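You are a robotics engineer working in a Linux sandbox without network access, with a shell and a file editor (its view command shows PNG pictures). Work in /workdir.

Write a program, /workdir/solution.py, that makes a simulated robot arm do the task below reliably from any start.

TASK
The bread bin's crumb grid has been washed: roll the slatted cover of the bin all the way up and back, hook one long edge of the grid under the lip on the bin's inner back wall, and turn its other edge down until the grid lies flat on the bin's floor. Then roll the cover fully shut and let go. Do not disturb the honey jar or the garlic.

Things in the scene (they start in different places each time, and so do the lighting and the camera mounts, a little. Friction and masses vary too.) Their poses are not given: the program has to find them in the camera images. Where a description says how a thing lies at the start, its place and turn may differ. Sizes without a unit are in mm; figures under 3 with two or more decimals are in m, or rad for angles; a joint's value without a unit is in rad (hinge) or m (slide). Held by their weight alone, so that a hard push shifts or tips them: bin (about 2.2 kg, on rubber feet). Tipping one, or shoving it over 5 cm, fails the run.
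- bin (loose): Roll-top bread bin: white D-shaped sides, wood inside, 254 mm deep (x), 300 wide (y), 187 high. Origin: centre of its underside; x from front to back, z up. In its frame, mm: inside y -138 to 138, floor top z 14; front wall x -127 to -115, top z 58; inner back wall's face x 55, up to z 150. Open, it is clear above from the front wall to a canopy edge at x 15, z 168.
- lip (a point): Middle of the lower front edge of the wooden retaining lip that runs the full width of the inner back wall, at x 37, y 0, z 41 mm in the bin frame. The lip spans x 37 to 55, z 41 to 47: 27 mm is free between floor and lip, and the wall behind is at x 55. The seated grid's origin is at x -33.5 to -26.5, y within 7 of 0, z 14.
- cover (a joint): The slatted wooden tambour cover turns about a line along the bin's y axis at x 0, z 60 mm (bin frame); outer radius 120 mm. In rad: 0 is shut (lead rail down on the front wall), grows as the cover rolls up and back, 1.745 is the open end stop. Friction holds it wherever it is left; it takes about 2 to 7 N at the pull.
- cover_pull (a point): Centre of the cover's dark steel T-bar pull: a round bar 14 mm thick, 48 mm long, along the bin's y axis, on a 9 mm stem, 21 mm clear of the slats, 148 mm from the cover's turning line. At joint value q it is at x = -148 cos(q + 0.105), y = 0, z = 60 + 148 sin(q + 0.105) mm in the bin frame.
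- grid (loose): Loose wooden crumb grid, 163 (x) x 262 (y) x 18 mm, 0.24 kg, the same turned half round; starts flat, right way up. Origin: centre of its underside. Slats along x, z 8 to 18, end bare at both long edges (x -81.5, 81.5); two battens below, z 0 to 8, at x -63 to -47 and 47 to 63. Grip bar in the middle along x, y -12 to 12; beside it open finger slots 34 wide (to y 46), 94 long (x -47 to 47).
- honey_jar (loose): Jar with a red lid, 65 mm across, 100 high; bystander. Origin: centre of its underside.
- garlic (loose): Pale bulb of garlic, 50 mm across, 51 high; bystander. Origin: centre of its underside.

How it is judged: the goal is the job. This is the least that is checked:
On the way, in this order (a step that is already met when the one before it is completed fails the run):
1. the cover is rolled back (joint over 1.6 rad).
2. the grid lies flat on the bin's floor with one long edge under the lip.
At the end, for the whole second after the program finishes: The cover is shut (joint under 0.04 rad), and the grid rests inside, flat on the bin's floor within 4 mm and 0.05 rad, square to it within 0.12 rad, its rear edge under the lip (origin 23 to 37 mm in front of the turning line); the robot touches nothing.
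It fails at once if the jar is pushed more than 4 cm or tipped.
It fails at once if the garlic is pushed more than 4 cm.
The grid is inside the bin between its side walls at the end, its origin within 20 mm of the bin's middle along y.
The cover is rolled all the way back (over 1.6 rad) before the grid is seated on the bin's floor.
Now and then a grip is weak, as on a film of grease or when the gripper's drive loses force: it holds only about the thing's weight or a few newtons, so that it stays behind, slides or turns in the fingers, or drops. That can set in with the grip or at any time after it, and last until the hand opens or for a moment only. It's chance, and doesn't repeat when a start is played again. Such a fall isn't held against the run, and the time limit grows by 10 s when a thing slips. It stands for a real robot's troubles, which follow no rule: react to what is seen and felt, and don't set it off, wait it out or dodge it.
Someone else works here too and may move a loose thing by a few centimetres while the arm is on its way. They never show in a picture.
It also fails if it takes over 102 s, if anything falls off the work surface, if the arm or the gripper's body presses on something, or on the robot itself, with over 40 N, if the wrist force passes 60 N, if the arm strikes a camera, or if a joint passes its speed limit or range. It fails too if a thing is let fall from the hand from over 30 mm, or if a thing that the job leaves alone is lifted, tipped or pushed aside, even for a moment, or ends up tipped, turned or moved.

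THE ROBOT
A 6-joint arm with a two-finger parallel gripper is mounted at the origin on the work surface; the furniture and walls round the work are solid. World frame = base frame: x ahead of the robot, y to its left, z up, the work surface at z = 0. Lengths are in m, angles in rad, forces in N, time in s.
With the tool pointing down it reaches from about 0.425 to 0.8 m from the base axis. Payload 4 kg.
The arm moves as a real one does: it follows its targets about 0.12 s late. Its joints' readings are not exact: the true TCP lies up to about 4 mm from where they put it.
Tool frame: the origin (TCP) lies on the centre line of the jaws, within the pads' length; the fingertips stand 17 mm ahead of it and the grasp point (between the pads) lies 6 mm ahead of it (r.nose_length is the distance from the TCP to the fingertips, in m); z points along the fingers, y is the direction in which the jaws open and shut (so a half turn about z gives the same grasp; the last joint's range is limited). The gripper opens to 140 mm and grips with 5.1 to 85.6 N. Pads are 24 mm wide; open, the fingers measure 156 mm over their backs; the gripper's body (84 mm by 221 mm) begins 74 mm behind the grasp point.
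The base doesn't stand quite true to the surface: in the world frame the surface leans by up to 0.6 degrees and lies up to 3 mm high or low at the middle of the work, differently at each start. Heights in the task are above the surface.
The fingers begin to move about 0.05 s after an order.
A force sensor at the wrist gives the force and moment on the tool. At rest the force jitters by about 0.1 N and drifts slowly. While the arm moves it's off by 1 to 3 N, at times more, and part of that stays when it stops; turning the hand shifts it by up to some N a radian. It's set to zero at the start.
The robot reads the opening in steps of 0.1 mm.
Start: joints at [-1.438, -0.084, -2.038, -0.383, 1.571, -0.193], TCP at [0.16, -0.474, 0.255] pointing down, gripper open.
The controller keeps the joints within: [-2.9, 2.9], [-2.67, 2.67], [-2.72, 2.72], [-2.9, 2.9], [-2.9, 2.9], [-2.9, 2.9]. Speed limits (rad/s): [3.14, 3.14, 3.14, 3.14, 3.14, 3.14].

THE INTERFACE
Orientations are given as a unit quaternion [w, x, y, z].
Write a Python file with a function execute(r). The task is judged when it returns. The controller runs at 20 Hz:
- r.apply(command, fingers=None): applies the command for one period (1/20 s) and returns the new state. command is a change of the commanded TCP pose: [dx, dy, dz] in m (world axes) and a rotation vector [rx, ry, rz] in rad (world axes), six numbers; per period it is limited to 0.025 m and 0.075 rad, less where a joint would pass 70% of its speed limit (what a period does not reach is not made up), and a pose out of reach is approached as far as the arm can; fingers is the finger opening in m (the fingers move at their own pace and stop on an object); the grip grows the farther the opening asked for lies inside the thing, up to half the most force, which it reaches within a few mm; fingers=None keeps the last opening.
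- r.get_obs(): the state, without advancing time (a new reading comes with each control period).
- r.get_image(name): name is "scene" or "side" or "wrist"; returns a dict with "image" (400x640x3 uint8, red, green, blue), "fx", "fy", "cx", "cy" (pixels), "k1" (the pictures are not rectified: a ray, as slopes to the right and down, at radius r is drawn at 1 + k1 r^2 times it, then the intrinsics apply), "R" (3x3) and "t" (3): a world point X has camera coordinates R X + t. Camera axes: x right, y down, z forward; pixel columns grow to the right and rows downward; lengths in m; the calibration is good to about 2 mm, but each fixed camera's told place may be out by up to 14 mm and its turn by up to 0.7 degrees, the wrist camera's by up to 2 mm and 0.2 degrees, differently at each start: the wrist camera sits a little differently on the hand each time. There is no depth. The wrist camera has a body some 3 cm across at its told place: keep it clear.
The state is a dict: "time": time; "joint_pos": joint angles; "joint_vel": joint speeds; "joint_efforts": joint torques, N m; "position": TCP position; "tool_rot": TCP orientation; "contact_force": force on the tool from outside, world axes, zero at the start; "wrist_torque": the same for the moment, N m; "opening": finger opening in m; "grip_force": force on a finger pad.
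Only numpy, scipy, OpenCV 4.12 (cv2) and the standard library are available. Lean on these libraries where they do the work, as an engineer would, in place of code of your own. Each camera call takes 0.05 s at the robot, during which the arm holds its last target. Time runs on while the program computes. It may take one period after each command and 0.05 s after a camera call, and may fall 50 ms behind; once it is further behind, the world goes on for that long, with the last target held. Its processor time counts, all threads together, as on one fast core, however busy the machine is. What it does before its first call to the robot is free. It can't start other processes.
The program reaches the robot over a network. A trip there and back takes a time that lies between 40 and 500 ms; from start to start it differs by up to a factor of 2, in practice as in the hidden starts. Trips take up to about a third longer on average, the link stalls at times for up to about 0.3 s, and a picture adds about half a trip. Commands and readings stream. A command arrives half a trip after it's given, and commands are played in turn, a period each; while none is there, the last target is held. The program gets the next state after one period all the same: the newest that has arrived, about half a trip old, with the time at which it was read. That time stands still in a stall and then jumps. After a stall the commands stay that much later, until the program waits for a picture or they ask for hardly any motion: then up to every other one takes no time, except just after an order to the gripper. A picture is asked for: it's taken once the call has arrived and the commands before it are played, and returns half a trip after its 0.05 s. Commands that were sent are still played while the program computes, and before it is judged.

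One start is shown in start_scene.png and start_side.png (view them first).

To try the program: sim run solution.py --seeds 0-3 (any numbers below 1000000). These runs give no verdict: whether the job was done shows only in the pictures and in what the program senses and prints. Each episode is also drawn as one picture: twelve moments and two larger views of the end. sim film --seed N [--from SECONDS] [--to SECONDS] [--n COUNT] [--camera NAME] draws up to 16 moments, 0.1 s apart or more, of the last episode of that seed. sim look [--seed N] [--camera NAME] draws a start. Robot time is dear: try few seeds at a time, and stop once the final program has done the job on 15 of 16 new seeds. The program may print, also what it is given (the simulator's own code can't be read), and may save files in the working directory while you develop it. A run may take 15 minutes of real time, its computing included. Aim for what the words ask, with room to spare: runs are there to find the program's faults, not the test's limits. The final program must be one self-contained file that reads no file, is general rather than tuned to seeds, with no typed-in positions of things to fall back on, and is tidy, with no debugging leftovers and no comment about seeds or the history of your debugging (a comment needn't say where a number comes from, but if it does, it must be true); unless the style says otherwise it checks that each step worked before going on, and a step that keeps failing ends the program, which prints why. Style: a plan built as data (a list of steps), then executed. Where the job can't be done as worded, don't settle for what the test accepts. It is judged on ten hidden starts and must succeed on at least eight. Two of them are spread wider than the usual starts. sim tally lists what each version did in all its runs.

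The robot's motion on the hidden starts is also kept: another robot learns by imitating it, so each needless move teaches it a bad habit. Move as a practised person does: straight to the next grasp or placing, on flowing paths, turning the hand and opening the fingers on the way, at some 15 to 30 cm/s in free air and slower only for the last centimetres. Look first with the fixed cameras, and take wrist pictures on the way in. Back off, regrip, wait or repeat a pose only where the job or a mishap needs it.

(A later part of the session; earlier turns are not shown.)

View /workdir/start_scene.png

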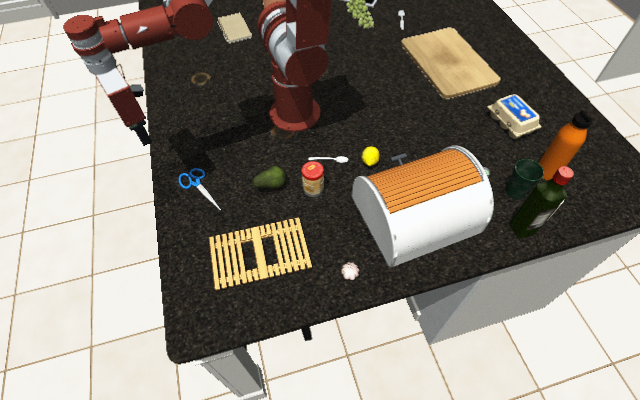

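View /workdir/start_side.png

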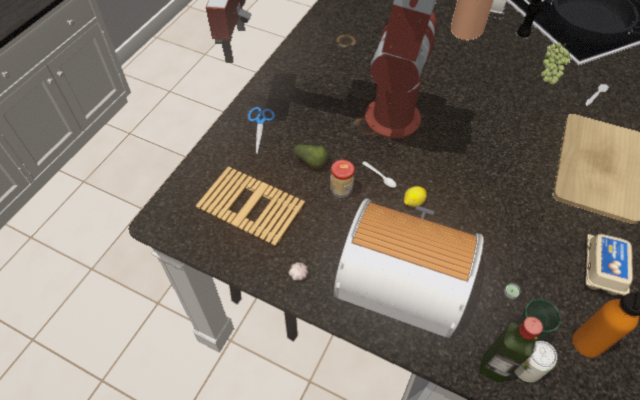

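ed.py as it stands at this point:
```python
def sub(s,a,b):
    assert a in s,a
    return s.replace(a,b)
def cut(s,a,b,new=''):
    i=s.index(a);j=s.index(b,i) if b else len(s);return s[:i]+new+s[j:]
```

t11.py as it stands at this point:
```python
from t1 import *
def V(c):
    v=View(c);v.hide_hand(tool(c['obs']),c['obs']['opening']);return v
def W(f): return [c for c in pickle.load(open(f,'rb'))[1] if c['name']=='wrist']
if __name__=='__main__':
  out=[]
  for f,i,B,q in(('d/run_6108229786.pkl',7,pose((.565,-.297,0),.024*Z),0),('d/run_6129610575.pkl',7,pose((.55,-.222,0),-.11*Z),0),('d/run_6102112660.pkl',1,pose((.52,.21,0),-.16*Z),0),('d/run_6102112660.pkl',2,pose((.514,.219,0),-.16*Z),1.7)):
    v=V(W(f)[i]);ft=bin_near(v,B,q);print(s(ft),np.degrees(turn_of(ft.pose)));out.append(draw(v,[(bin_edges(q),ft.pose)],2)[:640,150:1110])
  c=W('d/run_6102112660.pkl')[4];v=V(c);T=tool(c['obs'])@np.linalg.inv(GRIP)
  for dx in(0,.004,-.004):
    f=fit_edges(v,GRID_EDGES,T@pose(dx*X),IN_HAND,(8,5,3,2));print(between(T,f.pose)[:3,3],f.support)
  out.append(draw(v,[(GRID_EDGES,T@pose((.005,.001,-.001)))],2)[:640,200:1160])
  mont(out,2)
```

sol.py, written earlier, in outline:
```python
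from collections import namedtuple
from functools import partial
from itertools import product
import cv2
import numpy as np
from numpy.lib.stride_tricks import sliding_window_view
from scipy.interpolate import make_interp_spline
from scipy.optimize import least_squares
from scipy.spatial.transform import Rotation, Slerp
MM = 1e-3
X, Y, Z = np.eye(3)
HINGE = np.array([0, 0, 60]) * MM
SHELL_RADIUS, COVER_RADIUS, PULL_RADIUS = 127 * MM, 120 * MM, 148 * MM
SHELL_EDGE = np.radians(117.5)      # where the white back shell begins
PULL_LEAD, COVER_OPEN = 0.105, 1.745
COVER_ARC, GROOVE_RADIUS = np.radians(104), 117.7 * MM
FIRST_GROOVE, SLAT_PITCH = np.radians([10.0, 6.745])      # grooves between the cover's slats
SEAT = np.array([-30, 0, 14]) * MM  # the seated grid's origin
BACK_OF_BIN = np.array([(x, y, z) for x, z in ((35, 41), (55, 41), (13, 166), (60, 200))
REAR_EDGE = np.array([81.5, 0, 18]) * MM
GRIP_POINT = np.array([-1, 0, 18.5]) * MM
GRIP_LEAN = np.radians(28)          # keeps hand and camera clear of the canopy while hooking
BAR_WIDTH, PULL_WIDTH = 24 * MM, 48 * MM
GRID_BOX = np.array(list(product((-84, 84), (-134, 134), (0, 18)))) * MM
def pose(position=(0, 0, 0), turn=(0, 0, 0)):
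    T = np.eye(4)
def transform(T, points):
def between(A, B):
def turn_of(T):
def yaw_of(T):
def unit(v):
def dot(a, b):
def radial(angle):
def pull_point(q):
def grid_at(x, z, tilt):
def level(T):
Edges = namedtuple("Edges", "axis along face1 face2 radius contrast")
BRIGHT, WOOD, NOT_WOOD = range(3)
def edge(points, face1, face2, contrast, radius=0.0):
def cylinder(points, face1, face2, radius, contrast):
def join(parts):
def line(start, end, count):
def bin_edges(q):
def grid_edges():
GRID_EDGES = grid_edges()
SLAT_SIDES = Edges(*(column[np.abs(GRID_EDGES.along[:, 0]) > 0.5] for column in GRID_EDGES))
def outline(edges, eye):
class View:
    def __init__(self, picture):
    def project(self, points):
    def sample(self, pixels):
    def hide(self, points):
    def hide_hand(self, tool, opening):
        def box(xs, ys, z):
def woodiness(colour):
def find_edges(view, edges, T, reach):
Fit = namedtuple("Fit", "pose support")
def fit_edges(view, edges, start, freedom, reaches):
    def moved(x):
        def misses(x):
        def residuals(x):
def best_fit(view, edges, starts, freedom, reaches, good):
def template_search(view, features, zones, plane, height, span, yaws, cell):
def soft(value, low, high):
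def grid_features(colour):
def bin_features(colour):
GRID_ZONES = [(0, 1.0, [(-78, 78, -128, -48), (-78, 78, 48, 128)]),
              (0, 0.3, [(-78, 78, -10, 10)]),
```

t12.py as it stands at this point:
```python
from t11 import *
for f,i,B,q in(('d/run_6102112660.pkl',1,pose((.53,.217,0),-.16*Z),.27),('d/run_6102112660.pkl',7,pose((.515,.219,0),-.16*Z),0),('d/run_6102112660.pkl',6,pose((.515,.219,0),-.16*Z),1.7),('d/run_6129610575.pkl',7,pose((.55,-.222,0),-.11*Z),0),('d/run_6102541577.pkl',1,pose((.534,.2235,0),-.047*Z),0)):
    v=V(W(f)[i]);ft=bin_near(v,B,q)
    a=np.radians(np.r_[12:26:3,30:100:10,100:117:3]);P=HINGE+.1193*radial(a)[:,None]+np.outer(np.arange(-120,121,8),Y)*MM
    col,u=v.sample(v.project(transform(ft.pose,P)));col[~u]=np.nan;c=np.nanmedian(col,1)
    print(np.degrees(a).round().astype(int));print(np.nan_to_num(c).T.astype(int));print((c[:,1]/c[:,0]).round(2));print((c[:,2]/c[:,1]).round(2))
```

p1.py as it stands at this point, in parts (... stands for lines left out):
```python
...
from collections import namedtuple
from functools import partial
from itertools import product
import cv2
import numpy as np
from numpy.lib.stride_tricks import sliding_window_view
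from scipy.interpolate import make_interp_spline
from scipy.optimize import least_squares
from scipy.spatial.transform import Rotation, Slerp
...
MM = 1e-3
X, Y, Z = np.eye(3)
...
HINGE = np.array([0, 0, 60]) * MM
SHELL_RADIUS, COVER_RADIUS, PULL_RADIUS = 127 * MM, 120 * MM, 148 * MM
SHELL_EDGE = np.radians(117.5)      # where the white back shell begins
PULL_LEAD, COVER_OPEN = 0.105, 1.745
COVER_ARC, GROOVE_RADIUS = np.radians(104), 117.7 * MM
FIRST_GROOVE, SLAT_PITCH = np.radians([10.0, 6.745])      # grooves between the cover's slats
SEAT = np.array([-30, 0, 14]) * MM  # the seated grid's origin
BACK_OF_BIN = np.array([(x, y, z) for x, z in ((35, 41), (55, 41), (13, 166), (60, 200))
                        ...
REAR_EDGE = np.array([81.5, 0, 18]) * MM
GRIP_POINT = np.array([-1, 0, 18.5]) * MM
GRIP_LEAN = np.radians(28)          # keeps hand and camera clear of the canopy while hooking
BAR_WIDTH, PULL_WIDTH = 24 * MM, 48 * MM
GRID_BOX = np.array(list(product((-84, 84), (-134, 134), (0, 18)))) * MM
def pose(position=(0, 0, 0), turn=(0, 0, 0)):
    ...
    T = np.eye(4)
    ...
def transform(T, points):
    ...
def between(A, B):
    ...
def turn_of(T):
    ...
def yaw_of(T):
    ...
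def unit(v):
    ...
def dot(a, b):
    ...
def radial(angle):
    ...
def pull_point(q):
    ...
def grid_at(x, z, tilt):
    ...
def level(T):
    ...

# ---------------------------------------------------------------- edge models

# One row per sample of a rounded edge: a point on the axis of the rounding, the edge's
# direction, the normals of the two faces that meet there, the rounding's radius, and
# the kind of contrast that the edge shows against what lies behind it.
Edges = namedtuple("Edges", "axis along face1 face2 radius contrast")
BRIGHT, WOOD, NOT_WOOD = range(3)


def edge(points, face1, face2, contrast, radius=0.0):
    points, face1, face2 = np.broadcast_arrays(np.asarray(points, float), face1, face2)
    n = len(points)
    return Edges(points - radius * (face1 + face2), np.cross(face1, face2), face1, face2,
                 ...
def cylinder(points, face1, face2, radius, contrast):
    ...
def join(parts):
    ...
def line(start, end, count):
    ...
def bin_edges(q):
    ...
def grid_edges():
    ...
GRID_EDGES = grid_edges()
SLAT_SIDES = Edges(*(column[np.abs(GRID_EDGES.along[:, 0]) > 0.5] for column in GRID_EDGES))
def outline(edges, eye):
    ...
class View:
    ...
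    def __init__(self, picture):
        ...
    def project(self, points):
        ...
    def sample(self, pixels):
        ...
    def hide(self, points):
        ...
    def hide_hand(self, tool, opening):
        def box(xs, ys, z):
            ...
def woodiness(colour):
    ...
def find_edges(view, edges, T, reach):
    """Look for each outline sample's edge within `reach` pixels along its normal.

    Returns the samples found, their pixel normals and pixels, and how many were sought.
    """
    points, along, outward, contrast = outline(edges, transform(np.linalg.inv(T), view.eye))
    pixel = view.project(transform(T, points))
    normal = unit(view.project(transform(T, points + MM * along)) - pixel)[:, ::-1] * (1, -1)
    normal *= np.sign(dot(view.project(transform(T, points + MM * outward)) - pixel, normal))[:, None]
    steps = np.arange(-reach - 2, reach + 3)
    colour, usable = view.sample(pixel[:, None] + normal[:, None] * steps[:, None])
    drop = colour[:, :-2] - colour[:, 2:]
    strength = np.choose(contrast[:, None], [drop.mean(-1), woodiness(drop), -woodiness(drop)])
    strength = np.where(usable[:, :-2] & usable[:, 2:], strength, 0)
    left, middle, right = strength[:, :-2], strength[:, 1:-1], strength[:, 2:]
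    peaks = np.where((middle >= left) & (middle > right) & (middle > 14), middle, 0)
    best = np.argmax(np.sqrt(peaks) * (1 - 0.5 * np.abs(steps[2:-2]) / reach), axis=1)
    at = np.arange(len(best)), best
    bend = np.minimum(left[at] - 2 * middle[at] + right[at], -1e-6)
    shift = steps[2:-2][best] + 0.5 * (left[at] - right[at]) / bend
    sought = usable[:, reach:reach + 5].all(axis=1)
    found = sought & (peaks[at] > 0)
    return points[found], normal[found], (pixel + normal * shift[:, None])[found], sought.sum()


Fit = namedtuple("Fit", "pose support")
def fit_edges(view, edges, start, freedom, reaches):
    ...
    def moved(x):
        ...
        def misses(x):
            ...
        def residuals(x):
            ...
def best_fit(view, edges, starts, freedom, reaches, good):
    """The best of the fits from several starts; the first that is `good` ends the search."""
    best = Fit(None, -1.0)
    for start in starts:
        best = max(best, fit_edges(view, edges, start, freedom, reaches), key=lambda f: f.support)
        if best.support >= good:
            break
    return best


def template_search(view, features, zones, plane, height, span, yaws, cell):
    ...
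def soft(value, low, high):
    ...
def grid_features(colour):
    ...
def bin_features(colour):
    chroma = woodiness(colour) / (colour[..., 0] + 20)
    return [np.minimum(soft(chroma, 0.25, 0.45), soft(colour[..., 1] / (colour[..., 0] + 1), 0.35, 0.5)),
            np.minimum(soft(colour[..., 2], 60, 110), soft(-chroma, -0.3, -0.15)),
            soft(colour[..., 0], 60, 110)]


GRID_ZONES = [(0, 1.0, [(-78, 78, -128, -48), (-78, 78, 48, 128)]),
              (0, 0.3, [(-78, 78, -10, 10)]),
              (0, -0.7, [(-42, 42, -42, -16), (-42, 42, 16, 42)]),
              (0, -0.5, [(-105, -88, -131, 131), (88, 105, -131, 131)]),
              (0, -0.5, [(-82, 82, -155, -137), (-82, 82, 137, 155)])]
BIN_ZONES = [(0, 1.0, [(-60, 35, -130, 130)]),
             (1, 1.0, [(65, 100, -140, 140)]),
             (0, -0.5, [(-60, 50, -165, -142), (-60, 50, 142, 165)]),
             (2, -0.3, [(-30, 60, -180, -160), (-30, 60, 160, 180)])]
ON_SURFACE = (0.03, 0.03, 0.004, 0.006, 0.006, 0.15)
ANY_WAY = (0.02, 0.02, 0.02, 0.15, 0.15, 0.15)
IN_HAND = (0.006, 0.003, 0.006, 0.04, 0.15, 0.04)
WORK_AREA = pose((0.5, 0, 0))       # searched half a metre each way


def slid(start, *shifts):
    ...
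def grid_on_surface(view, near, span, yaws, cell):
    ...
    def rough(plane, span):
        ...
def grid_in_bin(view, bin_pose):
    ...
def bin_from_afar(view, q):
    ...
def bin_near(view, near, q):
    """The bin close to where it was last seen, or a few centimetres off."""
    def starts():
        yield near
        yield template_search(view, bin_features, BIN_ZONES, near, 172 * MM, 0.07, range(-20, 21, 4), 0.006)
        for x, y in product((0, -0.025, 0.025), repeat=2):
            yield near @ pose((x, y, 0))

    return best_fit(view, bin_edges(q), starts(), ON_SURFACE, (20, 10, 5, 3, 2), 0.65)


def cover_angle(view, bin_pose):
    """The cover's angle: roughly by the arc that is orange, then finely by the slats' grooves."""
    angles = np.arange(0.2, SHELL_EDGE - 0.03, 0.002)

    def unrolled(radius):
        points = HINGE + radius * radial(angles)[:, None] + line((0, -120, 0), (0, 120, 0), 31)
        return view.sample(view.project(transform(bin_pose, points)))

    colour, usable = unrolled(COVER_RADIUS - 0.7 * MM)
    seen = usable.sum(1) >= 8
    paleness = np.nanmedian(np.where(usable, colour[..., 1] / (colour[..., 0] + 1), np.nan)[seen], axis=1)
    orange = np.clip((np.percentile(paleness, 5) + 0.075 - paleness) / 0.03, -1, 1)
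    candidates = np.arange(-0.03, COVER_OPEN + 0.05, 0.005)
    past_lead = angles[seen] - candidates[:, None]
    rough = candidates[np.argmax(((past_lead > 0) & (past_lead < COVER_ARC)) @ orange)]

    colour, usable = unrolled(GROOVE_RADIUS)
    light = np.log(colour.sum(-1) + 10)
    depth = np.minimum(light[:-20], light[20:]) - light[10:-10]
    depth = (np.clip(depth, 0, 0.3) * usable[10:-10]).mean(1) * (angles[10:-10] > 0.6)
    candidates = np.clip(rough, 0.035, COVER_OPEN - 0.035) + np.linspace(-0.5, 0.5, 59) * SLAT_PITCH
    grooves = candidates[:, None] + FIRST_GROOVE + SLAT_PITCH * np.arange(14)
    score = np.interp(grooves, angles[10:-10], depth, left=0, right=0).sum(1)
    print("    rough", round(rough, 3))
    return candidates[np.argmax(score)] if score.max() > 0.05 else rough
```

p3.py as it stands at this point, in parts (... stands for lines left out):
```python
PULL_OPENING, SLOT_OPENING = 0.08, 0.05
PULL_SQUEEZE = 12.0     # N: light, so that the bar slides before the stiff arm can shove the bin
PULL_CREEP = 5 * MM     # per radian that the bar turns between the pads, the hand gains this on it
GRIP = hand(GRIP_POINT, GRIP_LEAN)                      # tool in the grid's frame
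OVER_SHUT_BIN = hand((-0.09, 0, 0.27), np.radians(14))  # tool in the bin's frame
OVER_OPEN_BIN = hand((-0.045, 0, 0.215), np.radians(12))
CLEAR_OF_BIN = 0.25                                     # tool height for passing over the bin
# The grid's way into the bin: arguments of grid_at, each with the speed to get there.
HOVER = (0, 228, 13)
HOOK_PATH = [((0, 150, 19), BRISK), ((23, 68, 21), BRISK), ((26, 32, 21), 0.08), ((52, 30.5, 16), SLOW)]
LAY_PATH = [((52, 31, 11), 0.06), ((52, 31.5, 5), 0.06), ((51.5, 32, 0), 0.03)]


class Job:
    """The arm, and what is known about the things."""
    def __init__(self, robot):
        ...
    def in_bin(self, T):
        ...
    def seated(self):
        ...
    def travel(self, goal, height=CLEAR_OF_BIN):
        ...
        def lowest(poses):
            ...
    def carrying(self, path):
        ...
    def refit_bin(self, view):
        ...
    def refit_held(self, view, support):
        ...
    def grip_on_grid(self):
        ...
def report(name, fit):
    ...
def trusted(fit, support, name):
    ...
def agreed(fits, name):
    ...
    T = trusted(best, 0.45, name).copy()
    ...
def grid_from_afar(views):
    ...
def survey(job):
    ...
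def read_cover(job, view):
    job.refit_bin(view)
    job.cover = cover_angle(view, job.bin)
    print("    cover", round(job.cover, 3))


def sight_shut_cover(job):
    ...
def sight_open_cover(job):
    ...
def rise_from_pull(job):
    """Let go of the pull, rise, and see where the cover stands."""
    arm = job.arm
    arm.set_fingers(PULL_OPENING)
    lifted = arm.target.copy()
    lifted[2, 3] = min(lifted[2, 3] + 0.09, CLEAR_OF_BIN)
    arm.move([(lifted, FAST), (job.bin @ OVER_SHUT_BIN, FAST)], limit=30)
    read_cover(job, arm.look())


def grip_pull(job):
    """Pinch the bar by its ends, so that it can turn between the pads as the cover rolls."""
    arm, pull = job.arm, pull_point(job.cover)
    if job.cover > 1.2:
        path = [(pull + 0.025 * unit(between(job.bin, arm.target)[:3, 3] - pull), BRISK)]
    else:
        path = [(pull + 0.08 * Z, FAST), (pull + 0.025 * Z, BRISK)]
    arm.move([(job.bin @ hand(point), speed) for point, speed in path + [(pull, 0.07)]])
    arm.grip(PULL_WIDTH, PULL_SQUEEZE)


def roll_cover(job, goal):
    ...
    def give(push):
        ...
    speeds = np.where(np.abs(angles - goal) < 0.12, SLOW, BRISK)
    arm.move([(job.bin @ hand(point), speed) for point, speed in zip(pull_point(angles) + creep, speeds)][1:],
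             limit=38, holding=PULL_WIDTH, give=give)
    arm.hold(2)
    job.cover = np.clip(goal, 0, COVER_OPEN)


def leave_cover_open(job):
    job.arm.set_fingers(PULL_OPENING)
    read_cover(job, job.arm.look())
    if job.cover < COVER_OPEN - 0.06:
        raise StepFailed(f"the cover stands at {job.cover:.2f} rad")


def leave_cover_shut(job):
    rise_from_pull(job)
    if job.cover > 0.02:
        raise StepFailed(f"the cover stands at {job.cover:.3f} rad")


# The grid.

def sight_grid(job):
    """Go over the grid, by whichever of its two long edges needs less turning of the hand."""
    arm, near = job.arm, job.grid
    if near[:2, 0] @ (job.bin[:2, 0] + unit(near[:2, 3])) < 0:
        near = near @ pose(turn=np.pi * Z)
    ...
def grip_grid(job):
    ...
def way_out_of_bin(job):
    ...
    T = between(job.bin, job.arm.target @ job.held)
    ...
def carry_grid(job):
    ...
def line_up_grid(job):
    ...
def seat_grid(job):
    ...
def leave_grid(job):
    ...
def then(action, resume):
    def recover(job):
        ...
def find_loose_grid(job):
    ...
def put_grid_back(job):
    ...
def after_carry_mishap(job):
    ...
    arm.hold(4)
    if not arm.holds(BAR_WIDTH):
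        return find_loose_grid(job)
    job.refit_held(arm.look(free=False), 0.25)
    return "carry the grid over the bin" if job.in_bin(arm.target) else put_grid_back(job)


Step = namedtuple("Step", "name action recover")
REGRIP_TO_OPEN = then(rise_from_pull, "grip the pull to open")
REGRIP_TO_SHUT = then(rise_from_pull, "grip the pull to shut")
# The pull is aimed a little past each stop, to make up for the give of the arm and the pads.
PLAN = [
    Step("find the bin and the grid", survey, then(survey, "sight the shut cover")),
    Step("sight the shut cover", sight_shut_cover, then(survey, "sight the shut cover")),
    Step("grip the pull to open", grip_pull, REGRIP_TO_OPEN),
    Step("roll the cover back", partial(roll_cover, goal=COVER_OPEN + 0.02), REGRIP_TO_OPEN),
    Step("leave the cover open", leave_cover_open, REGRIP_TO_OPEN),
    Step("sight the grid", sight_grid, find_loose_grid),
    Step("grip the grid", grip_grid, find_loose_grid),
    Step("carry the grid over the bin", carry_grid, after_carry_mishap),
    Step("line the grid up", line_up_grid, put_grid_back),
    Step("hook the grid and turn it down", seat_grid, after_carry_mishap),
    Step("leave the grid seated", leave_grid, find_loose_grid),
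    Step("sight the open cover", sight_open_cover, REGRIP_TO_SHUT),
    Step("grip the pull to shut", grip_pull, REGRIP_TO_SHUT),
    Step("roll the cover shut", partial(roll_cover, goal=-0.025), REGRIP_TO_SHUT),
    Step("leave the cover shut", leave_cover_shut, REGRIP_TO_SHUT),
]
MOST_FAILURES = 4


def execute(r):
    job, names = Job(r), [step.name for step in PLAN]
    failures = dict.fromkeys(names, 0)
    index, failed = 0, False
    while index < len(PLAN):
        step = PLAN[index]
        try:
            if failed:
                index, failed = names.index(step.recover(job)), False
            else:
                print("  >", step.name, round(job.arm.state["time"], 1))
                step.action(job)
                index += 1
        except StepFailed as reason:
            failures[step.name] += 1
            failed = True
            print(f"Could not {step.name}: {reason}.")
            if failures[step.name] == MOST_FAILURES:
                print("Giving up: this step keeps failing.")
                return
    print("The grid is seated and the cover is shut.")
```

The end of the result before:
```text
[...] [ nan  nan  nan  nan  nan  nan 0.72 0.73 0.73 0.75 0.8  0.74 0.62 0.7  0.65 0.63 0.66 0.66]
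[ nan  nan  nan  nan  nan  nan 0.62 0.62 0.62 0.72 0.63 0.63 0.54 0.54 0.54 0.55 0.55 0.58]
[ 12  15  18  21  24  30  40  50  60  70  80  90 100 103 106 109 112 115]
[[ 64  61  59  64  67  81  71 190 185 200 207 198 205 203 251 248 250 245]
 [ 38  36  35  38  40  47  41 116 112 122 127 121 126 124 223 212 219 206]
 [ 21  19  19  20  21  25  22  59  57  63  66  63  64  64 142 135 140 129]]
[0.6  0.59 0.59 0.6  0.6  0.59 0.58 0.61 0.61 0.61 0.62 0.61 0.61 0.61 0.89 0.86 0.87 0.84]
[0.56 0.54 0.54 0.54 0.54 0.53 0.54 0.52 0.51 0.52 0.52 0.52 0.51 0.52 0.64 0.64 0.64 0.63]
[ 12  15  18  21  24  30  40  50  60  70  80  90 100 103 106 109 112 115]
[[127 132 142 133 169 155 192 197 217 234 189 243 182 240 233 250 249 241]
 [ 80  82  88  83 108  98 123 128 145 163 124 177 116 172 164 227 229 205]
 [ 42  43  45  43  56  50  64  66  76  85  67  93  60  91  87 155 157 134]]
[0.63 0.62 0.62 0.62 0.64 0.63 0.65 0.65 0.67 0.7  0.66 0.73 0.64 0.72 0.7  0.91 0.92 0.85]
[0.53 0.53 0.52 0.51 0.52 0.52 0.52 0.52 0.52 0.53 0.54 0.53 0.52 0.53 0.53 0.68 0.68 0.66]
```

```bash
cd /workdir; python3 - <<'E'
from ed import *
s=open('p1.py').read()
s=sub(s,"colour[..., 1] / (colour[..., 0] + 1), np.nan)","colour[..., 2] / (colour[..., 1] + 1), np.nan)")
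s=sub(s,"+ 0.075 - paleness) / 0.03","+ 0.052 - paleness) / 0.02")
s=sub(s,"BRIGHT, WOOD, NOT_WOOD = range(3)","WOOD, WHITE, RIM = range(3)     # RIM: white, against a background that may be paler still")
s=s.replace("NOT_WOOD","WHITE").replace("BRIGHT","RIM")
s=cut(s,"    strength = np.choose(","    strength = np.where",'''    paler = np.where(colour[:, :-2, 2] > 110, -0.6 * drop[..., 2], 0)
    strength = np.choose(contrast[:, None], [woodiness(drop), drop[..., 2], np.maximum(drop[..., 2], paler)])
''')
s=cut(s,'    """The best of the fits from','        if best.support >= good','''    """The best of the fits from several starts, earlier ones preferred; a `good` one ends the search."""
    best = Fit(None, -1.0)
    for start in starts:
        fit = fit_edges(view, edges, start, freedom, reaches)
        if fit.support > best.support + 0.04:
            best = fit
''')
s=cut(s,'    def starts():\n        yield near','\n\ndef cover_angle','''    near = pose(near[:3, 3], yaw_of(near) * Z)
    edges = bin_edges(q)
    fit = fit_edges(view, edges, near, ON_SURFACE, (6, 4, 3, 2))
    if fit.support > 0.8:
        return fit
    starts = [fit.pose, near]
    starts += [template_search(view, bin_features, BIN_ZONES, near, 172 * MM, 0.07, range(-20, 21, 4), 0.006)]
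    starts += [near @ pose((x, y, 0)) for x, y in product((-0.03, -0.015, 0, 0.015, 0.03), (0, -0.025, 0.025))]
    return best_fit(view, edges, starts[1:], ON_SURFACE, (16, 10, 5, 3, 2), 0.8)
'''.replace("    starts = [fit.pose, near]\n    starts += [template","    starts = [near, template").replace("starts[1:]","starts").replace("    return best_fit(view, edges, starts, ON_SURFACE, (16, 10, 5, 3, 2), 0.8)","    moved = best_fit(view, edges, starts, ON_SURFACE, (16, 10, 5, 3, 2), 0.8)\n    return moved if moved.support > fit.support + 0.04 else fit"))
s=sub(s,"ON_SURFACE = (0.03, 0.03, 0.004, 0.006, 0.006, 0.15)","ON_SURFACE = (0.03, 0.03, 0.004, 0.005, 0.004, 0.15)")
open('p1.py','w').write(s)
s=open('p3.py').read()
s=sub(s,"HOVER = (0, 228, 13)","HOVER = (-12, 228, 13)")
open('p3.py','w').write(s)
E
cat p1.py p2.py p3.py > sol.py; cat > reg.py <<'E'
from t11 import *
import sol,sys,io,contextlib
for f in sys.argv[1:]:
    log,p=pickle.load(open(f,'rb'));print(f)
    with contextlib.redirect_stdout(io.StringIO()):
        B=level(agreed([bin_from_afar(View(c),0) for c in p if c['name']!='wrist'][:2] if 0 else [bin_from_afar(View(c),0) for c in [c for c in p if c['name']!='wrist'][:2]],''))
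    q=0
    for c in W(f):
        T=tool(c['obs']);e=between(B,T)[:3,3]
        if abs(e[1])>.06 or e[2]<.15 or abs(e[0])>.2: continue
        v=V(c);hov=c['obs']['opening']<.03
        if hov: v.hide(transform(T@np.linalg.inv(GRIP),GRID_BOX*1.03))
        if e[0]>0:q=1.745
        elif e[2]>.26 and q>1 and c['obs']['time']>24:q=0
        t0=time.process_time();ft=bin_near(v,B,q);t1=time.process_time();B=ft.pose
        if not hov:
          with contextlib.redirect_stdout(io.StringIO()) as o: q=cover_angle(v,B)
        print('  %4.1f'%c['obs']['time'],'hover' if hov else 'q%.3f %s'%(q,o.getvalue().split()[-1]),s(ft),np.degrees(turn_of(B))[:2].round(1),'t%.2f'%(t1-t0))
E
OMP_NUM_THREADS=1 python3 reg.py $(grep -o "d/run.*pkl" o.txt) d/run_5924982986.pkl d/run_5927047251.pkl d/run_5690577997.pkl
```

```text
d/run_6108229786.pkl
   2.9 q0.041 0.035   565.2  -299.3  -2.6 yaw    2.0 s0.93 [ 0.2 -0.5] t0.01
   8.5 q1.736 1.75   564.5  -297.2  -3.0 yaw    1.3 s0.96 [ 0.1 -0.4] t0.01
  16.4 hover   563.5  -297.5  -2.6 yaw    1.4 s0.71 [ 0.1 -0.2] t0.25
  22.2 q1.749 1.73   564.4  -297.3  -2.5 yaw    1.3 s0.83 [ 0.1 -0.5] t0.01
  28.5 q-0.002 -0.01   563.6  -297.3  -2.5 yaw    1.4 s0.84 [ 0.2 -0.4] t0.01
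  29.8 q-0.004 -0.01   563.2  -297.4  -2.8 yaw    1.3 s0.80 [ 0.2 -0.2] t0.04
  34.6 q-0.002 -0.01   563.1  -297.1  -2.8 yaw    1.2 s0.78 [ 0.2 -0.2] t0.29
  35.8 q-0.002 -0.01   563.2  -297.2  -2.7 yaw    1.2 s0.70 [ 0.2 -0.3] t0.28
  40.7 q-0.004 -0.01   562.6  -297.4  -2.9 yaw    1.2 s0.85 [ 0.1 -0. ] t0.01
  41.9 q-0.002 -0.01   562.7  -297.2  -2.9 yaw    1.3 s0.78 [ 0.2 -0.1] t0.29
  46.7 q-0.002 -0.01   563.0  -297.2  -2.7 yaw    1.3 s0.72 [ 0.1 -0.2] t0.29
d/run_6102112660.pkl
   4.8 q0.225 0.205   529.8   217.3   0.9 yaw   -9.3 s0.99 [-0.1 -0.1] t0.04
  10.5 q1.726 1.79   514.0   219.4  -0.2 yaw   -9.1 s0.97 [-0.1  0.5] t0.04
  18.9 hover   515.3   219.2   0.1 yaw   -9.1 s0.94 [-0.1 -0.1] t0.01
  25.0 q1.747 1.725   514.6   219.3   0.6 yaw   -9.1 s0.98 [-0.1  0.2] t0.01
  31.5 q0.005 -0.005   514.8   219.3   0.9 yaw   -9.1 s0.96 [-0.1 -0. ] t0.01
d/run_6100067941.pkl
   2.8 q0.400 0.42   548.8  -317.9  -4.5 yaw   -4.9 s0.93 [ 0.3 -0.2] t0.04
   7.8 q1.734 1.79   548.1  -316.8  -5.8 yaw   -5.0 s0.95 [0.2 0.2] t0.01
  16.1 hover   548.9  -317.5  -5.1 yaw   -5.2 s0.91 [ 0.1 -0.3] t0.01
  21.8 q1.749 1.735   548.5  -317.0  -4.8 yaw   -5.2 s0.91 [ 0.2 -0.1] t0.01
  28.2 q-0.002 -0.01   548.4  -317.3  -4.5 yaw   -5.1 s0.93 [ 0.2 -0.2] t0.01
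d/run_6102541577.pkl
   5.2 q0.052 0.04   534.4   223.6   3.7 yaw   -2.7 s0.97 [ 0. -0.] t0.06
  10.8 q1.730 1.79   533.4   223.6   2.5 yaw   -2.7 s0.98 [-0.   0.7] t0.01
  18.5 hover   534.1   223.5   2.7 yaw   -2.7 s0.92 [-0.  0.] t0.01
  24.7 q1.751 1.735   533.4   223.6   3.4 yaw   -2.7 s0.94 [0.  0.2] t0.01
  31.2 q0.005 -0.005   533.5   223.6   3.7 yaw   -2.7 s0.95 [ 0. -0.] t0.01
d/run_6129610575.pkl
   3.2 q0.190 0.18   549.7  -223.1   0.2 yaw   -6.1 s0.97 [ 0.2 -0.3] t0.01
   8.4 q1.734 1.79   549.2  -222.1  -0.8 yaw   -6.3 s0.99 [0.1 0.1] t0.01
  16.6 hover   549.6  -222.5  -0.8 yaw   -6.5 s0.93 [ 0.  -0.3] t0.01
  22.6 q1.751 1.73   549.3  -222.2  -0.2 yaw   -6.5 s0.88 [ 0.1 -0.2] t0.01
  28.9 q0.000 -0.005   549.0  -222.3   0.2 yaw   -6.4 s0.98 [ 0.2 -0.4] t0.01
  30.2 q0.003 -0.005   548.8  -222.3   0.1 yaw   -6.3 s0.92 [ 0.2 -0.3] t0.01
  35.0 q0.003 -0.005   548.8  -222.4   0.1 yaw   -6.3 s0.93 [ 0.2 -0.3] t0.01
  36.2 q0.005 -0.005   548.8  -222.3   0.1 yaw   -6.3 s0.91 [ 0.2 -0.3] t0.01
  41.1 q0.005 -0.005   548.6  -222.4   0.0 yaw   -6.3 s0.94 [ 0.1 -0.2] t0.01
  42.2 q0.005 -0.005   548.4  -222.5  -0.1 yaw   -6.3 s0.95 [ 0.1 -0.2] t0.01
  47.5 q0.005 -0.005   548.8  -222.4   0.0 yaw   -6.3 s0.91 [ 0.2 -0.3] t0.01
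d/run_6168779219.pkl
   4.9 q0.376 0.39   460.4   292.3   4.7 yaw  -10.9 s0.96 [ 0.2 -0.3] t0.04
   9.7 q1.738 1.79   460.3   292.0   3.7 yaw  -10.9 s0.98 [ 0.1 -0. ] t0.01
  17.3 hover   460.7   291.9   3.9 yaw  -11.1 s0.95 [ 0.  -0.3] t0.01
  23.1 q1.751 1.735   460.2   292.1   4.4 yaw  -11.0 s0.90 [ 0.1 -0.2] t0.01
  29.8 q0.000 -0.005   460.3   292.3   4.7 yaw  -11.0 s0.97 [ 0.2 -0.3] t0.01
d/run_5924982986.pkl
   2.9 q0.013 0.005   533.4  -304.6  -1.3 yaw   10.5 s0.94 [0.1 0.1] t0.04
   8.1 q0.203 0.195   531.4  -302.7  -1.6 yaw    9.8 s0.93 [-0.1  0.7] t0.01
  16.9 hover   532.3  -302.6  -1.5 yaw    9.7 s0.93 [0.  0.1] t0.01
  22.2 q0.156 0.205   531.9  -302.5  -1.1 yaw    9.7 s0.80 [0.  0.3] t0.26
  28.4 q0.003 -0.01   531.2  -302.1  -1.1 yaw    9.8 s0.90 [0.1 0.1] t0.01
d/run_5927047251.pkl
   5.0 q0.263 0.265   497.9   245.5   0.8 yaw   -9.4 s0.88 [ 0.1 -0.3] t0.05
  10.2 q1.734 1.78   497.4   245.7  -0.7 yaw   -9.3 s0.92 [0.2 0. ] t0.01
  18.0 hover   498.6   245.0  -0.9 yaw   -9.4 s0.89 [ 0.1 -0.4] t0.01
  23.7 q1.747 1.73   497.6   245.7   0.4 yaw   -9.5 s0.83 [-0.  -0.2] t0.01
  30.2 q0.000 -0.01   497.8   245.5   0.8 yaw   -9.4 s0.93 [ 0.1 -0.4] t0.01
d/run_5690577997.pkl
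   4.7 q0.262 0.26   497.9   245.5   0.7 yaw   -9.4 s0.88 [ 0.1 -0.3] t0.05
  10.8 q1.690 1.67   497.5   245.5   0.9 yaw   -9.4 s0.84 [ 0.1 -0.3] t0.01
  17.2 q0.771 0.785   497.2   245.8   0.8 yaw   -9.4 s0.90 [ 0.2 -0.3] t0.01
  23.3 q1.678 1.66   498.3   246.2   1.0 yaw   -9.5 s0.85 [ 0.1 -0.3] t0.01
  29.6 q0.823 0.835   498.5   246.3   0.8 yaw   -9.5 s0.89 [ 0.2 -0.3] t0.01
  35.8 q1.688 1.67   499.2   246.7   0.9 yaw   -9.6 s0.85 [ 0.1 -0.3] t0.01
  42.2 q0.749 0.765   499.5   246.9   0.8 yaw   -9.6 s0.87 [ 0.1 -0.3] t0.01
```

```bash
cd /workdir; cat > t12.py <<'E'
from t11 import *
np.set_printoptions(linewidth=220)
out=[]
for f,i,B,q in(('d/run_5924982986.pkl',2,pose((.531,-.302,0),.17*Z),1.7),('d/run_5924982986.pkl',6,pose((.531,-.302,0),.17*Z),1.7),('d/run_5924982986.pkl',1,pose((.533,-.304,0),.18*Z),0),('d/run_6168779219.pkl',2,pose((.46,.292,0),-.19*Z),1.7)):
    v=V(W(f)[i]);ft=bin_near(v,B,q)
    a=np.radians(np.r_[20:90:10,90:117:2]);P=HINGE+.1193*radial(a)[:,None]+np.outer(np.arange(-120,121,8),Y)*MM
    col,u=v.sample(v.project(transform(ft.pose,P)));col[~u]=np.nan;c=np.nanmedian(col,1)
    print(np.nan_to_num(np.r_[[np.degrees(a).round(),u.sum(1)],c.T,[100*np.nanmedian(col[...,1]/col[...,0],1),100*np.nanmedian(col[...,2]/col[...,1],1)]]).astype(int));out.append(draw(v,[],1.5))
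mont(out,2)
E
python3 t12.py 2>/dev/null
```

View /workdir/m.png

```text
[[ 20  30  40  50  60  70  80  90  92  94  96  98 100 102 104 106 108 110 112 114 116]
 [  0   0   0   0   0   0   0   0   0   0   7  13  14  14  15  17  19  20  22  22  24]
 [  0   0   0   0   0   0   0   0   0   0 235 245  71  75  85  89  94 100 107 112  94]
 [  0   0   0   0   0   0   0   0   0   0 183 201  48  50  48  48  56  61  65  70  64]
 [  0   0   0   0   0   0   0   0   0   0 107 119  35  39  41  37  33  37  41  45  44]
 [  0   0   0   0   0   0   0   0   0   0  77  82  73  74  60  59  58  59  60  61  65]
 [  0   0   0   0   0   0   0   0   0   0  58  59  71  75  61  59  57  58  58  60  68]]
[[ 20  30  40  50  60  70  80  90  92  94  96  98 100 102 104 106 108 110 112 114 116]
 [  0   0  13  14  17  24  31  31  31  31  31  31  31  31  31  31  31  31  31  31  31]
 [  0   0 100 138 135 193 214 139 129 139 140 239 123 202 193 192 193 158 206 196 181]
 [  0   0  70  97  95 151 157 101  96  99  98 190  71 117 111 113 112  92 122 116 109]
 [  0   0  40  56  58 106 107  61  61  61  61 111  38  61  60  61  61  53  69  69  67]
 [  0   0  70  70  71  85  85  70  70  70  70  79  57  58  58  58  58  59  60  60  60]
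 [  0   0  57  56  57  60  60  57  57  57  57  59  55  52  53  54  55  59  56  58  59]]
[[ 20  30  40  50  60  70  80  90  92  94  96  98 100 102 104 106 108 110 112 114 116]
 [ 18  20  22  31  31  31  31  31  31  31  31  31  31  31  31  31  31  31  31  31  31]
 [132 168 161 200 198 206 222 221 176 226 223 163 226 220 213 249 245 246 249 241 201]
 [ 72  93  89 113 112 118 128 129 101 135 132  95 136 132 132 215 202 205 214 195 152]
 [ 37  47  45  57  56  59  65  66  53  70  69  52  72  71  72 132 123 126 132 119  93]
 [ 54  55  55  56  56  57  58  58  57  59  59  58  60  60  61  86  82  83  86  81  75]
 [ 51  50  50  50  50  50  50  51  52  51  52  54  53  53  54  61  61  61  61  61  61]]
[[ 20  30  40  50  60  70  80  90  92  94  96  98 100 102 104 106 108 110 112 114 116]
 [  0   0   0   0   0   0   0   0   0   0  12  13  14  15  17  19  20  22  24  24  26]
 [  0   0   0   0   0   0   0   0   0   0 252 248 102  60  86  95  98  90 100  97  86]
 [  0   0   0   0   0   0   0   0   0   0 228 214  73  46  53  57  60  55  61  60  52]
 [  0   0   0   0   0   0   0   0   0   0 161 148  54  45  43  40  36  32  35  34  30]
 [  0   0   0   0   0   0   0   0   0   0  90  86  73  77  62  63  61  61  61  61  61]
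 [  0   0   0   0   0   0   0   0   0   0  70  69  68  84  57  57  56  57  56  56  57]]
```

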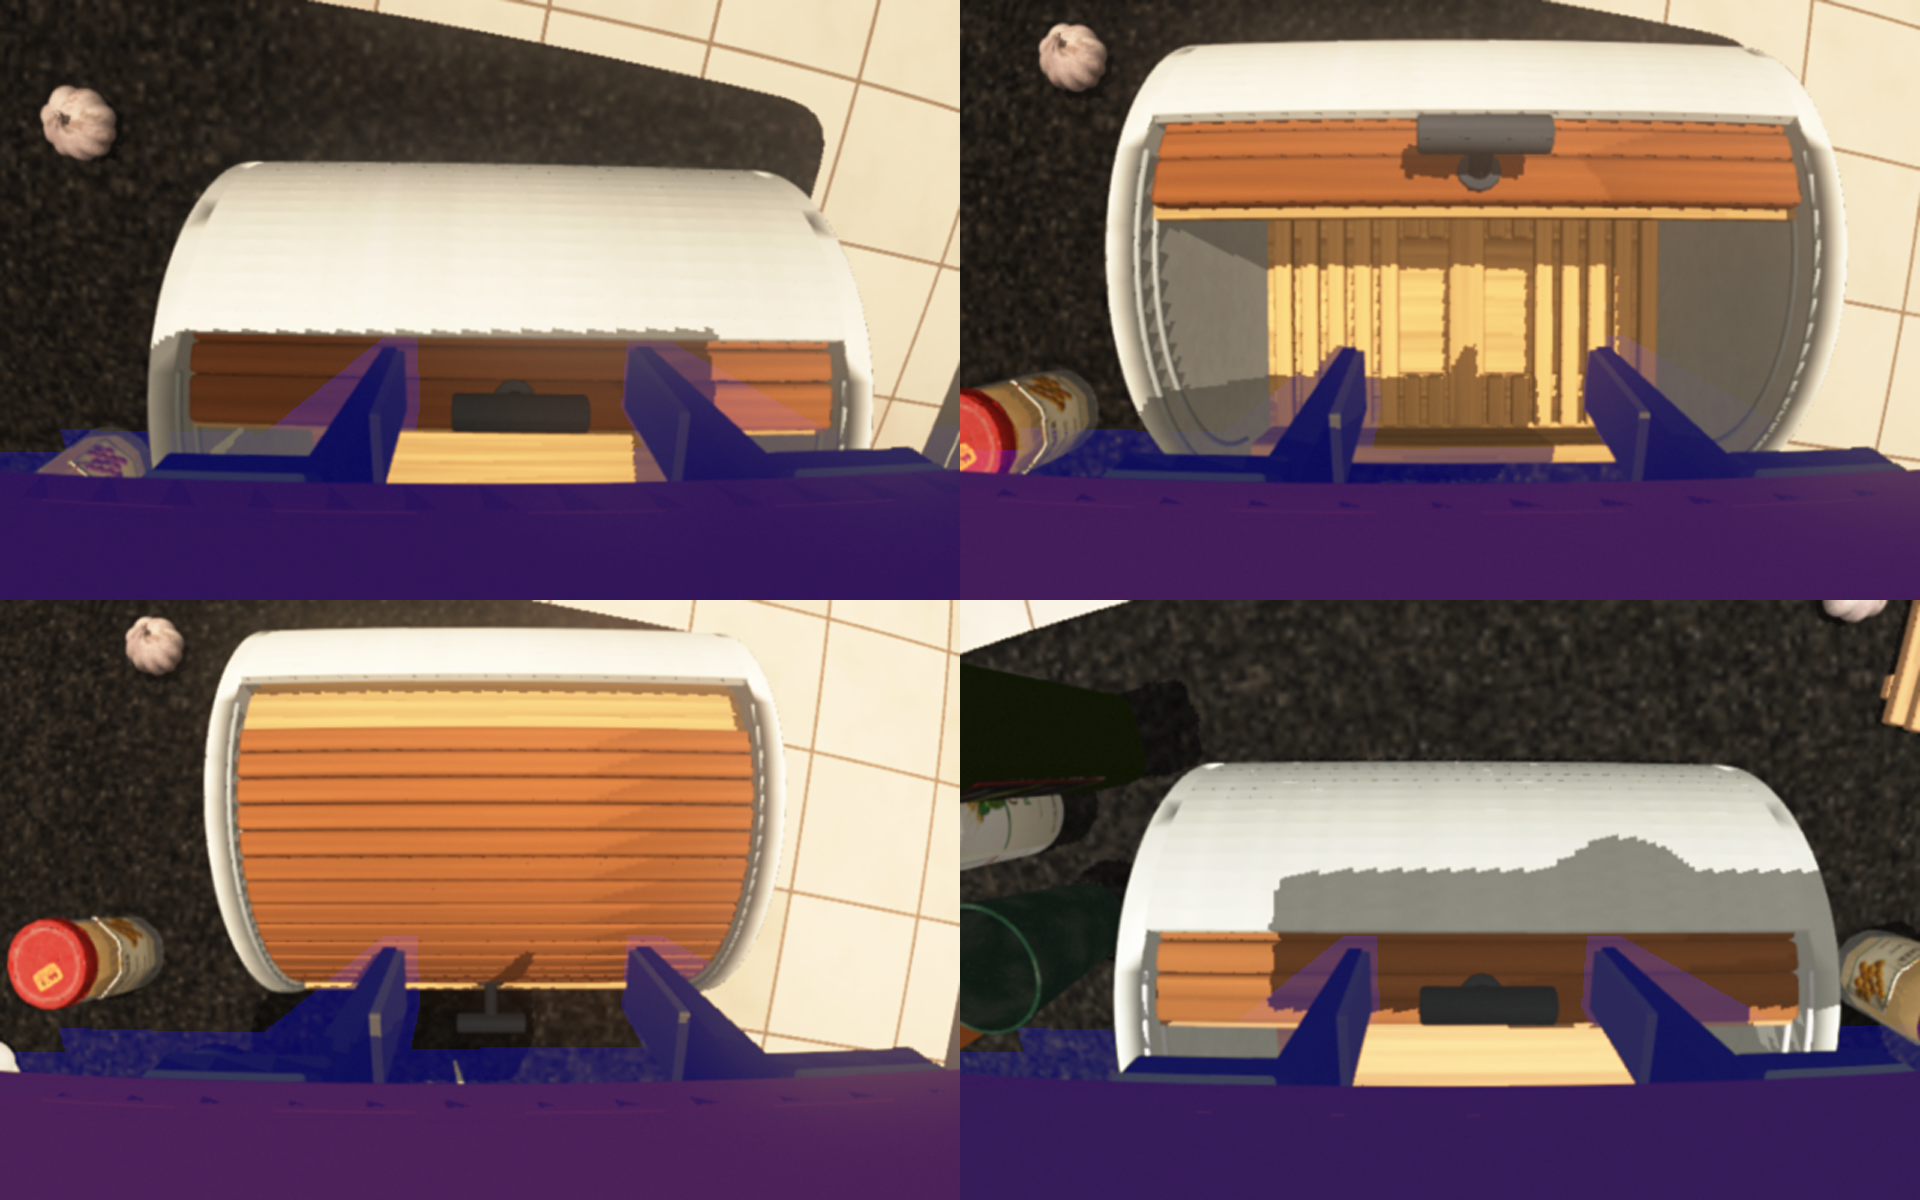

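```bash
cd /workdir; python3 - <<'E'
from ed import *
s=open('p1.py').read()
s=sub(s,"radial(angles)[:, None] + line((0, -120, 0), (0, 120, 0), 31)","radial(angles)[:, None] + np.vstack([beside_pull, -beside_pull])")
s=sub(s,"    angles = np.arange(0.2, SHELL_EDGE - 0.03, 0.002)\n","    angles = np.arange(0.2, SHELL_EDGE - 0.03, 0.002)\n    beside_pull = line((0, 34, 0), (0, 130, 0), 20)\n")
s=sub(s,"    seen = usable.sum(1) >= 8\n","    colour = np.minimum(colour, 178) + 77 * np.arctanh(np.clip(colour - 178, 0, 75) / 77)  # highlights restored\n    seen = usable.sum(1) >= 5\n")
s=sub(s,"colour[..., 2] / (colour[..., 1] + 1), np.nan)","colour[..., 1] / (colour[..., 0] + 1), np.nan)")
s=sub(s,"+ 0.052 - paleness) / 0.02","+ 0.07 - paleness) / 0.03")
open('p1.py','w').write(s)
E
cat p1.py p2.py p3.py > sol.py; OMP_NUM_THREADS=1 python3 reg.py $(grep -o "d/run.*pkl" o.txt) d/run_5924982986.pkl d/run_5927047251.pkl d/run_5690577997.pkl d/run_5543498178.pkl d/run_5543141056.pkl| grep -v hover | awk '{printf "%s %s | ", $2,$3} /^d/{print ""}'
```

```text
  | 
q0.043 0.035 | q1.736 1.745 | q1.749 1.73 | q-0.002 -0.01 | q-0.002 -0.01 | q-0.002 -0.01 | q-0.002 -0.01 | q-0.002 -0.01 | q-0.002 -0.01 | q-0.002 -0.01 |   | 
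q0.225 0.205 | q0.193 0.205 | q1.745 1.725 | q0.005 -0.005 |   | 
q0.400 0.41 | q1.732 1.745 | q1.749 1.735 | q-0.002 -0.01 |   | 
q0.052 0.04 | q1.728 1.74 | q1.751 1.73 | q0.005 -0.005 |   | 
q0.190 0.18 | q1.732 1.745 | q1.751 1.73 | q0.000 -0.01 | q0.003 -0.01 | q0.003 -0.005 | q0.005 -0.005 | q0.003 -0.01 | q0.003 -0.01 | q0.005 -0.005 |   | 
q0.376 0.37 | q1.736 1.745 | q1.751 1.73 | q0.000 -0.005 |   | 
q0.013 0.0 | q1.734 1.745 | q1.751 1.735 | q0.003 -0.01 |   | 
q0.261 0.255 | q1.734 1.745 | q1.749 1.73 | q0.000 -0.01 |   | 
q0.263 0.265 | q1.691 1.665 | q0.772 0.78 | q1.679 1.655 | q0.822 0.83 | q1.689 1.665 | q0.750 0.76 |   | 
q0.015 0.0 | q1.643 1.655 | q1.667 1.645 | q1.724 1.725 | q1.751 1.735 | q1.067 1.075 | q0.003 -0.01 | q0.000 -0.01 | q0.003 -0.01 | q0.003 -0.01 |   | 
q0.263 0.255 | q1.657 1.665 | q1.672 1.65 | q1.734 1.745 | q1.751 1.725 | q1.745 1.735 | q0.907 0.915 | q0.007 0.0 | q0.007 0.0 |
```

```bash
cd /workdir; python3 - <<'E'
from ed import *
s=open('p1.py').read()
s=sub(s,"def cover_angle(view, bin_pose):","def cover_angle(view, bin_pose, expected):")
s=sub(s,"    rough = candidates[np.argmax(((past_lead > 0) & (past_lead < COVER_ARC)) @ orange)]\n","    covered = (past_lead > 0) & (past_lead < COVER_ARC)\n    rough = candidates[np.argmax(covered @ orange - 3 * np.abs(candidates - expected))]\n")
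open('p1.py','w').write(s)
s=open('p3.py').read()
s=sub(s,"cover_angle(view, job.bin)","cover_angle(view, job.bin, job.cover)")
s=sub(s,"    lifted[2, 3] = min(lifted[2, 3] + 0.09, CLEAR_OF_BIN)\n","    lifted[2, 3] += np.clip(CLEAR_OF_BIN - lifted[2, 3], 0, 0.09)\n")
s=cut(s,"def leave_cover_open","# The grid.",'''def let_go_of_pull(job):
    job.arm.set_fingers(PULL_OPENING)
    read_cover(job, job.arm.look())


def check_cover(job, low, high):
    if not low < job.cover < high:
        raise StepFailed(f"the cover stands at {job.cover:.3f} rad")


''')
s=cut(s,"Step = namedtuple","MOST_FAILURES",'''Step = namedtuple("Step", "name action recover")
SURVEY_AGAIN = then(survey, "sight the shut cover")
RECHECK_OPEN = then(rise_from_pull, "confirm the cover open")
RECHECK_SHUT = then(rise_from_pull, "confirm the cover shut")
# The pull is aimed a little past each stop, to make up for the give of the arm and the pads.
PLAN = [
    Step("find the bin and the grid", survey, SURVEY_AGAIN),
    Step("sight the shut cover", sight_shut_cover, SURVEY_AGAIN),
    Step("grip the pull to open", grip_pull, RECHECK_OPEN),
    Step("roll the cover back", partial(roll_cover, goal=COVER_OPEN + 0.02), RECHECK_OPEN),
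    Step("let go of the pull", let_go_of_pull, RECHECK_OPEN),
    Step("confirm the cover open", partial(check_cover, low=COVER_OPEN - 0.06, high=np.inf),
         lambda job: "grip the pull to open"),
    Step("sight the grid", sight_grid, find_loose_grid),
    Step("grip the grid", grip_grid, find_loose_grid),
    Step("carry the grid over the bin", carry_grid, after_carry_mishap),
    Step("line the grid up", line_up_grid, put_grid_back),
    Step("hook the grid and turn it down", seat_grid, after_carry_mishap),
    Step("leave the grid seated", leave_grid, find_loose_grid),
    Step("sight the open cover", sight_open_cover, RECHECK_SHUT),
    Step("grip the pull to shut", grip_pull, RECHECK_SHUT),
    Step("roll the cover shut", partial(roll_cover, goal=-0.025), RECHECK_SHUT),
    Step("let go and rise", rise_from_pull, RECHECK_SHUT),
    Step("confirm the cover shut", partial(check_cover, low=-np.inf, high=0.02),
         lambda job: "grip the pull to shut"),
]
''')
s=cut(s,"    if job.cover > 1.2:\n","    arm.move([(job.bin @ hand(point), speed) for point, speed in path +",'''    offset = transform(between(job.bin, arm.target), GRASP_AHEAD * Z) - pull
    if np.linalg.norm(offset) < 0.025:
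        path = []
    elif job.cover > 1.2:
        path = [(pull + 0.025 * unit(offset), BRISK)]
    else:
        path = [(pull + 0.08 * Z, FAST), (pull + 0.025 * Z, BRISK)]
''')
open('p3.py','w').write(s)
E
sed -i 's/q=cover_angle(v,B)/q=cover_angle(v,B,q)/' reg.py
cat > inj.sh <<'E'
# usage: inj.sh name seed width after duration command
cat p1.py p2.py p3.py rec.py > dev_$1.py
cat >> dev_$1.py <<F
_ap=_Rec.apply
def _inj(s,c,fingers=None):
    n=getattr(s,'n',0)
    if n or (s.log and abs(s.log[-1]['opening']-$3)<.002 and s.log[-1]['grip_force']>5): s.n=n+1
    if $4*20<=n<($4+$5)*20: fingers=$6
    return _ap(s,c,fingers)
_Rec.apply=_inj
F
sim run dev_$1.py --seeds $2 > o_$1.txt 2>&1
E
bash inj.sh a 5 .0235 1.6 .3 .029; bash inj.sh b 6 .0235 3.5 .3 .029;  cat o_a.txt o_b.txt | grep -v "rough"
```

```text
seed 5: ran (35.63 s, 0.22 s of it while the program computed)
  peaks (forces smoothed over 0.04 s; joint_speed as a share of its limit): {'wrist_N': 28.06, 'joint_speed': 0.45}
  printed:
      > find the bin and the grid 0.2
        the bin [ 547.5 -327.7   -3.6] [ 0.   0.2 -4.5] 0.94
        the bin [ 545.2 -320.8   -6.8] [ 0.1 -0.  -4.2] 0.91
        the grid [555.6 244.7   4.6] [ 0.1  0.  46.2] 0.93
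        the grid [552.9 251.6   3.3] [ 0.1  0.  46.2] 0.97
      > sight the shut cover 0.2
        bin [ 548.9 -317.8   -4.5] [ 0.3 -0.2 -4.9] 0.92
        cover 0.4
      > grip the pull to open 2.8
      > roll the cover back 4.7
      > let go of the pull 6.9
        bin [ 547.8 -316.8   -5.8] [ 0.2  0.3 -5. ] 0.96
        cover 1.734
      > confirm the cover open 7.8
      > sight the grid 7.8
        grid [554.8 257.    2. ] [ 0.2  0.  45.8] 0.96
      > grip the grid 10.9
      > carry the grid over the bin 12.7
    Could not carry the grid over the bin: it slipped out of the fingers.
        the grid [ 5.339e+02 -1.890e+01 -5.000e-01] [ 0.1 -0.  27.3] 0.97
        the grid [531.6 -12.6  -2. ] [ 0.1 -0.1 27.2] 0.98
      > sight the grid 15.7
        grid [ 5.351e+02 -7.600e+00 -3.000e-01] [ 0.2 -0.  26.8] 0.96
      > grip the grid 17.6
      > carry the grid over the bin 19.4
      > line the grid up 21.8
        held [-0.3  0.9 -1.4] [ 0.4 -0.4  0.1] 0.76
        bin [ 548.4 -317.5   -5. ] [ 0.1 -0.1 -5.2] 0.81
      > hook the grid and turn it down 22.2
      > leave the grid seated 25.1
        seat [-30.   -1.1  15.4] [ 0.7  0.5 -0.1] 0.6
      > sight the open cover 26.0
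        bin [ 548.3 -317.    -4.8] [ 0.2 -0.1 -5.2] 0.92
        cover 1.747
      > grip the pull to shut 27.9
      > roll the cover shut 29.5
      > let go and rise 32.1
        bin [ 548.4 -317.3   -4.5] [ 0.2 -0.3 -5.1] 0.9
        cover 0.0
      > confirm the cover shut 34.3
    The grid is seated and the cover is shut.
    saved d/run_6379083645.pkl
seed 5 drawn, picture: /workdir/pics/film_29_5.png
1 run
seed 6: ran (40.47 s, 1.1 s of it while the program computed)
  peaks (forces smoothed over 0.04 s; joint_speed as a share of its limit): {'wrist_N': 29.87, 'joint_speed': 0.48}
  printed:
      > find the bin and the grid 0.2
        the bin [538.1 223.2   3.7] [ 0.   0.2 -2.3] 0.98
        the bin [543.4 234.8   0.8] [-0.   0.1 -3.2] 1.0
        the grid [ 553.1 -220.5    4.3] [1.00e-01 1.00e-01 1.07e+02] 0.83
        the grid [ 552.6 -205.8    3.4] [  0.    0.  106.2] 0.72
      > sight the shut cover 0.2
        bin [534.3 223.6   3.7] [ 0.  -0.  -2.7] 0.98
        cover 0.052
      > grip the pull to open 5.2
      > roll the cover back 7.3
      > let go of the pull 10.0
        bin [533.4 223.6   2.5] [-0.   0.7 -2.7] 0.98
        cover 1.728
      > confirm the cover open 10.9
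      > sight the grid 10.9
        grid [ 546.5 -217.8    3.4] [ -0.1   0.1 -73.3] 1.0
      > grip the grid 13.6
      > carry the grid over the bin 15.4
      > line the grid up 18.1
        held [-0.3 -0.6 -1.4] [-0.   0.3  0.1] 0.73
        bin [534.  223.5   2.9] [ 0.  -0.  -2.7] 0.94
      > hook the grid and turn it down 18.6
    Could not hook the grid and turn it down: it slipped out of the fingers.
        bin [533.2 223.5   3.7] [-0.   0.1 -2.7] 0.93
        in bin [-88.8   0.2  46.2] [ 1.5 18.4 -1.6] 0.45
      > grip the grid 21.9
      > carry the grid over the bin 24.4
      > line the grid up 26.1
        held [ 4.9  0.2 -5.3] [-1.   5.8 -0.4] 0.78
        bin [533.9 223.5   2.9] [-0.  -0.  -2.7] 0.94
      > hook the grid and turn it down 26.6
      > leave the grid seated 29.7
        seat [-30.    1.2  14.6] [ 0.3  0.9 -0.1] 0.51
      > sight the open cover 30.5
        bin [533.3 223.6   3.4] [ 0.   0.2 -2.7] 0.93
        cover 1.751
      > grip the pull to shut 32.8
      > roll the cover shut 34.4
      > let go and rise 37.0
        bin [533.4 223.5   3.7] [ 0.  -0.  -2.7] 0.95
        cover 0.005
      > confirm the cover shut 39.1
    The grid is seated and the cover is shut.
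    saved d/run_6415297679.pkl
seed 6 drawn, picture: /workdir/pics/film_30_6.png
1 run
```

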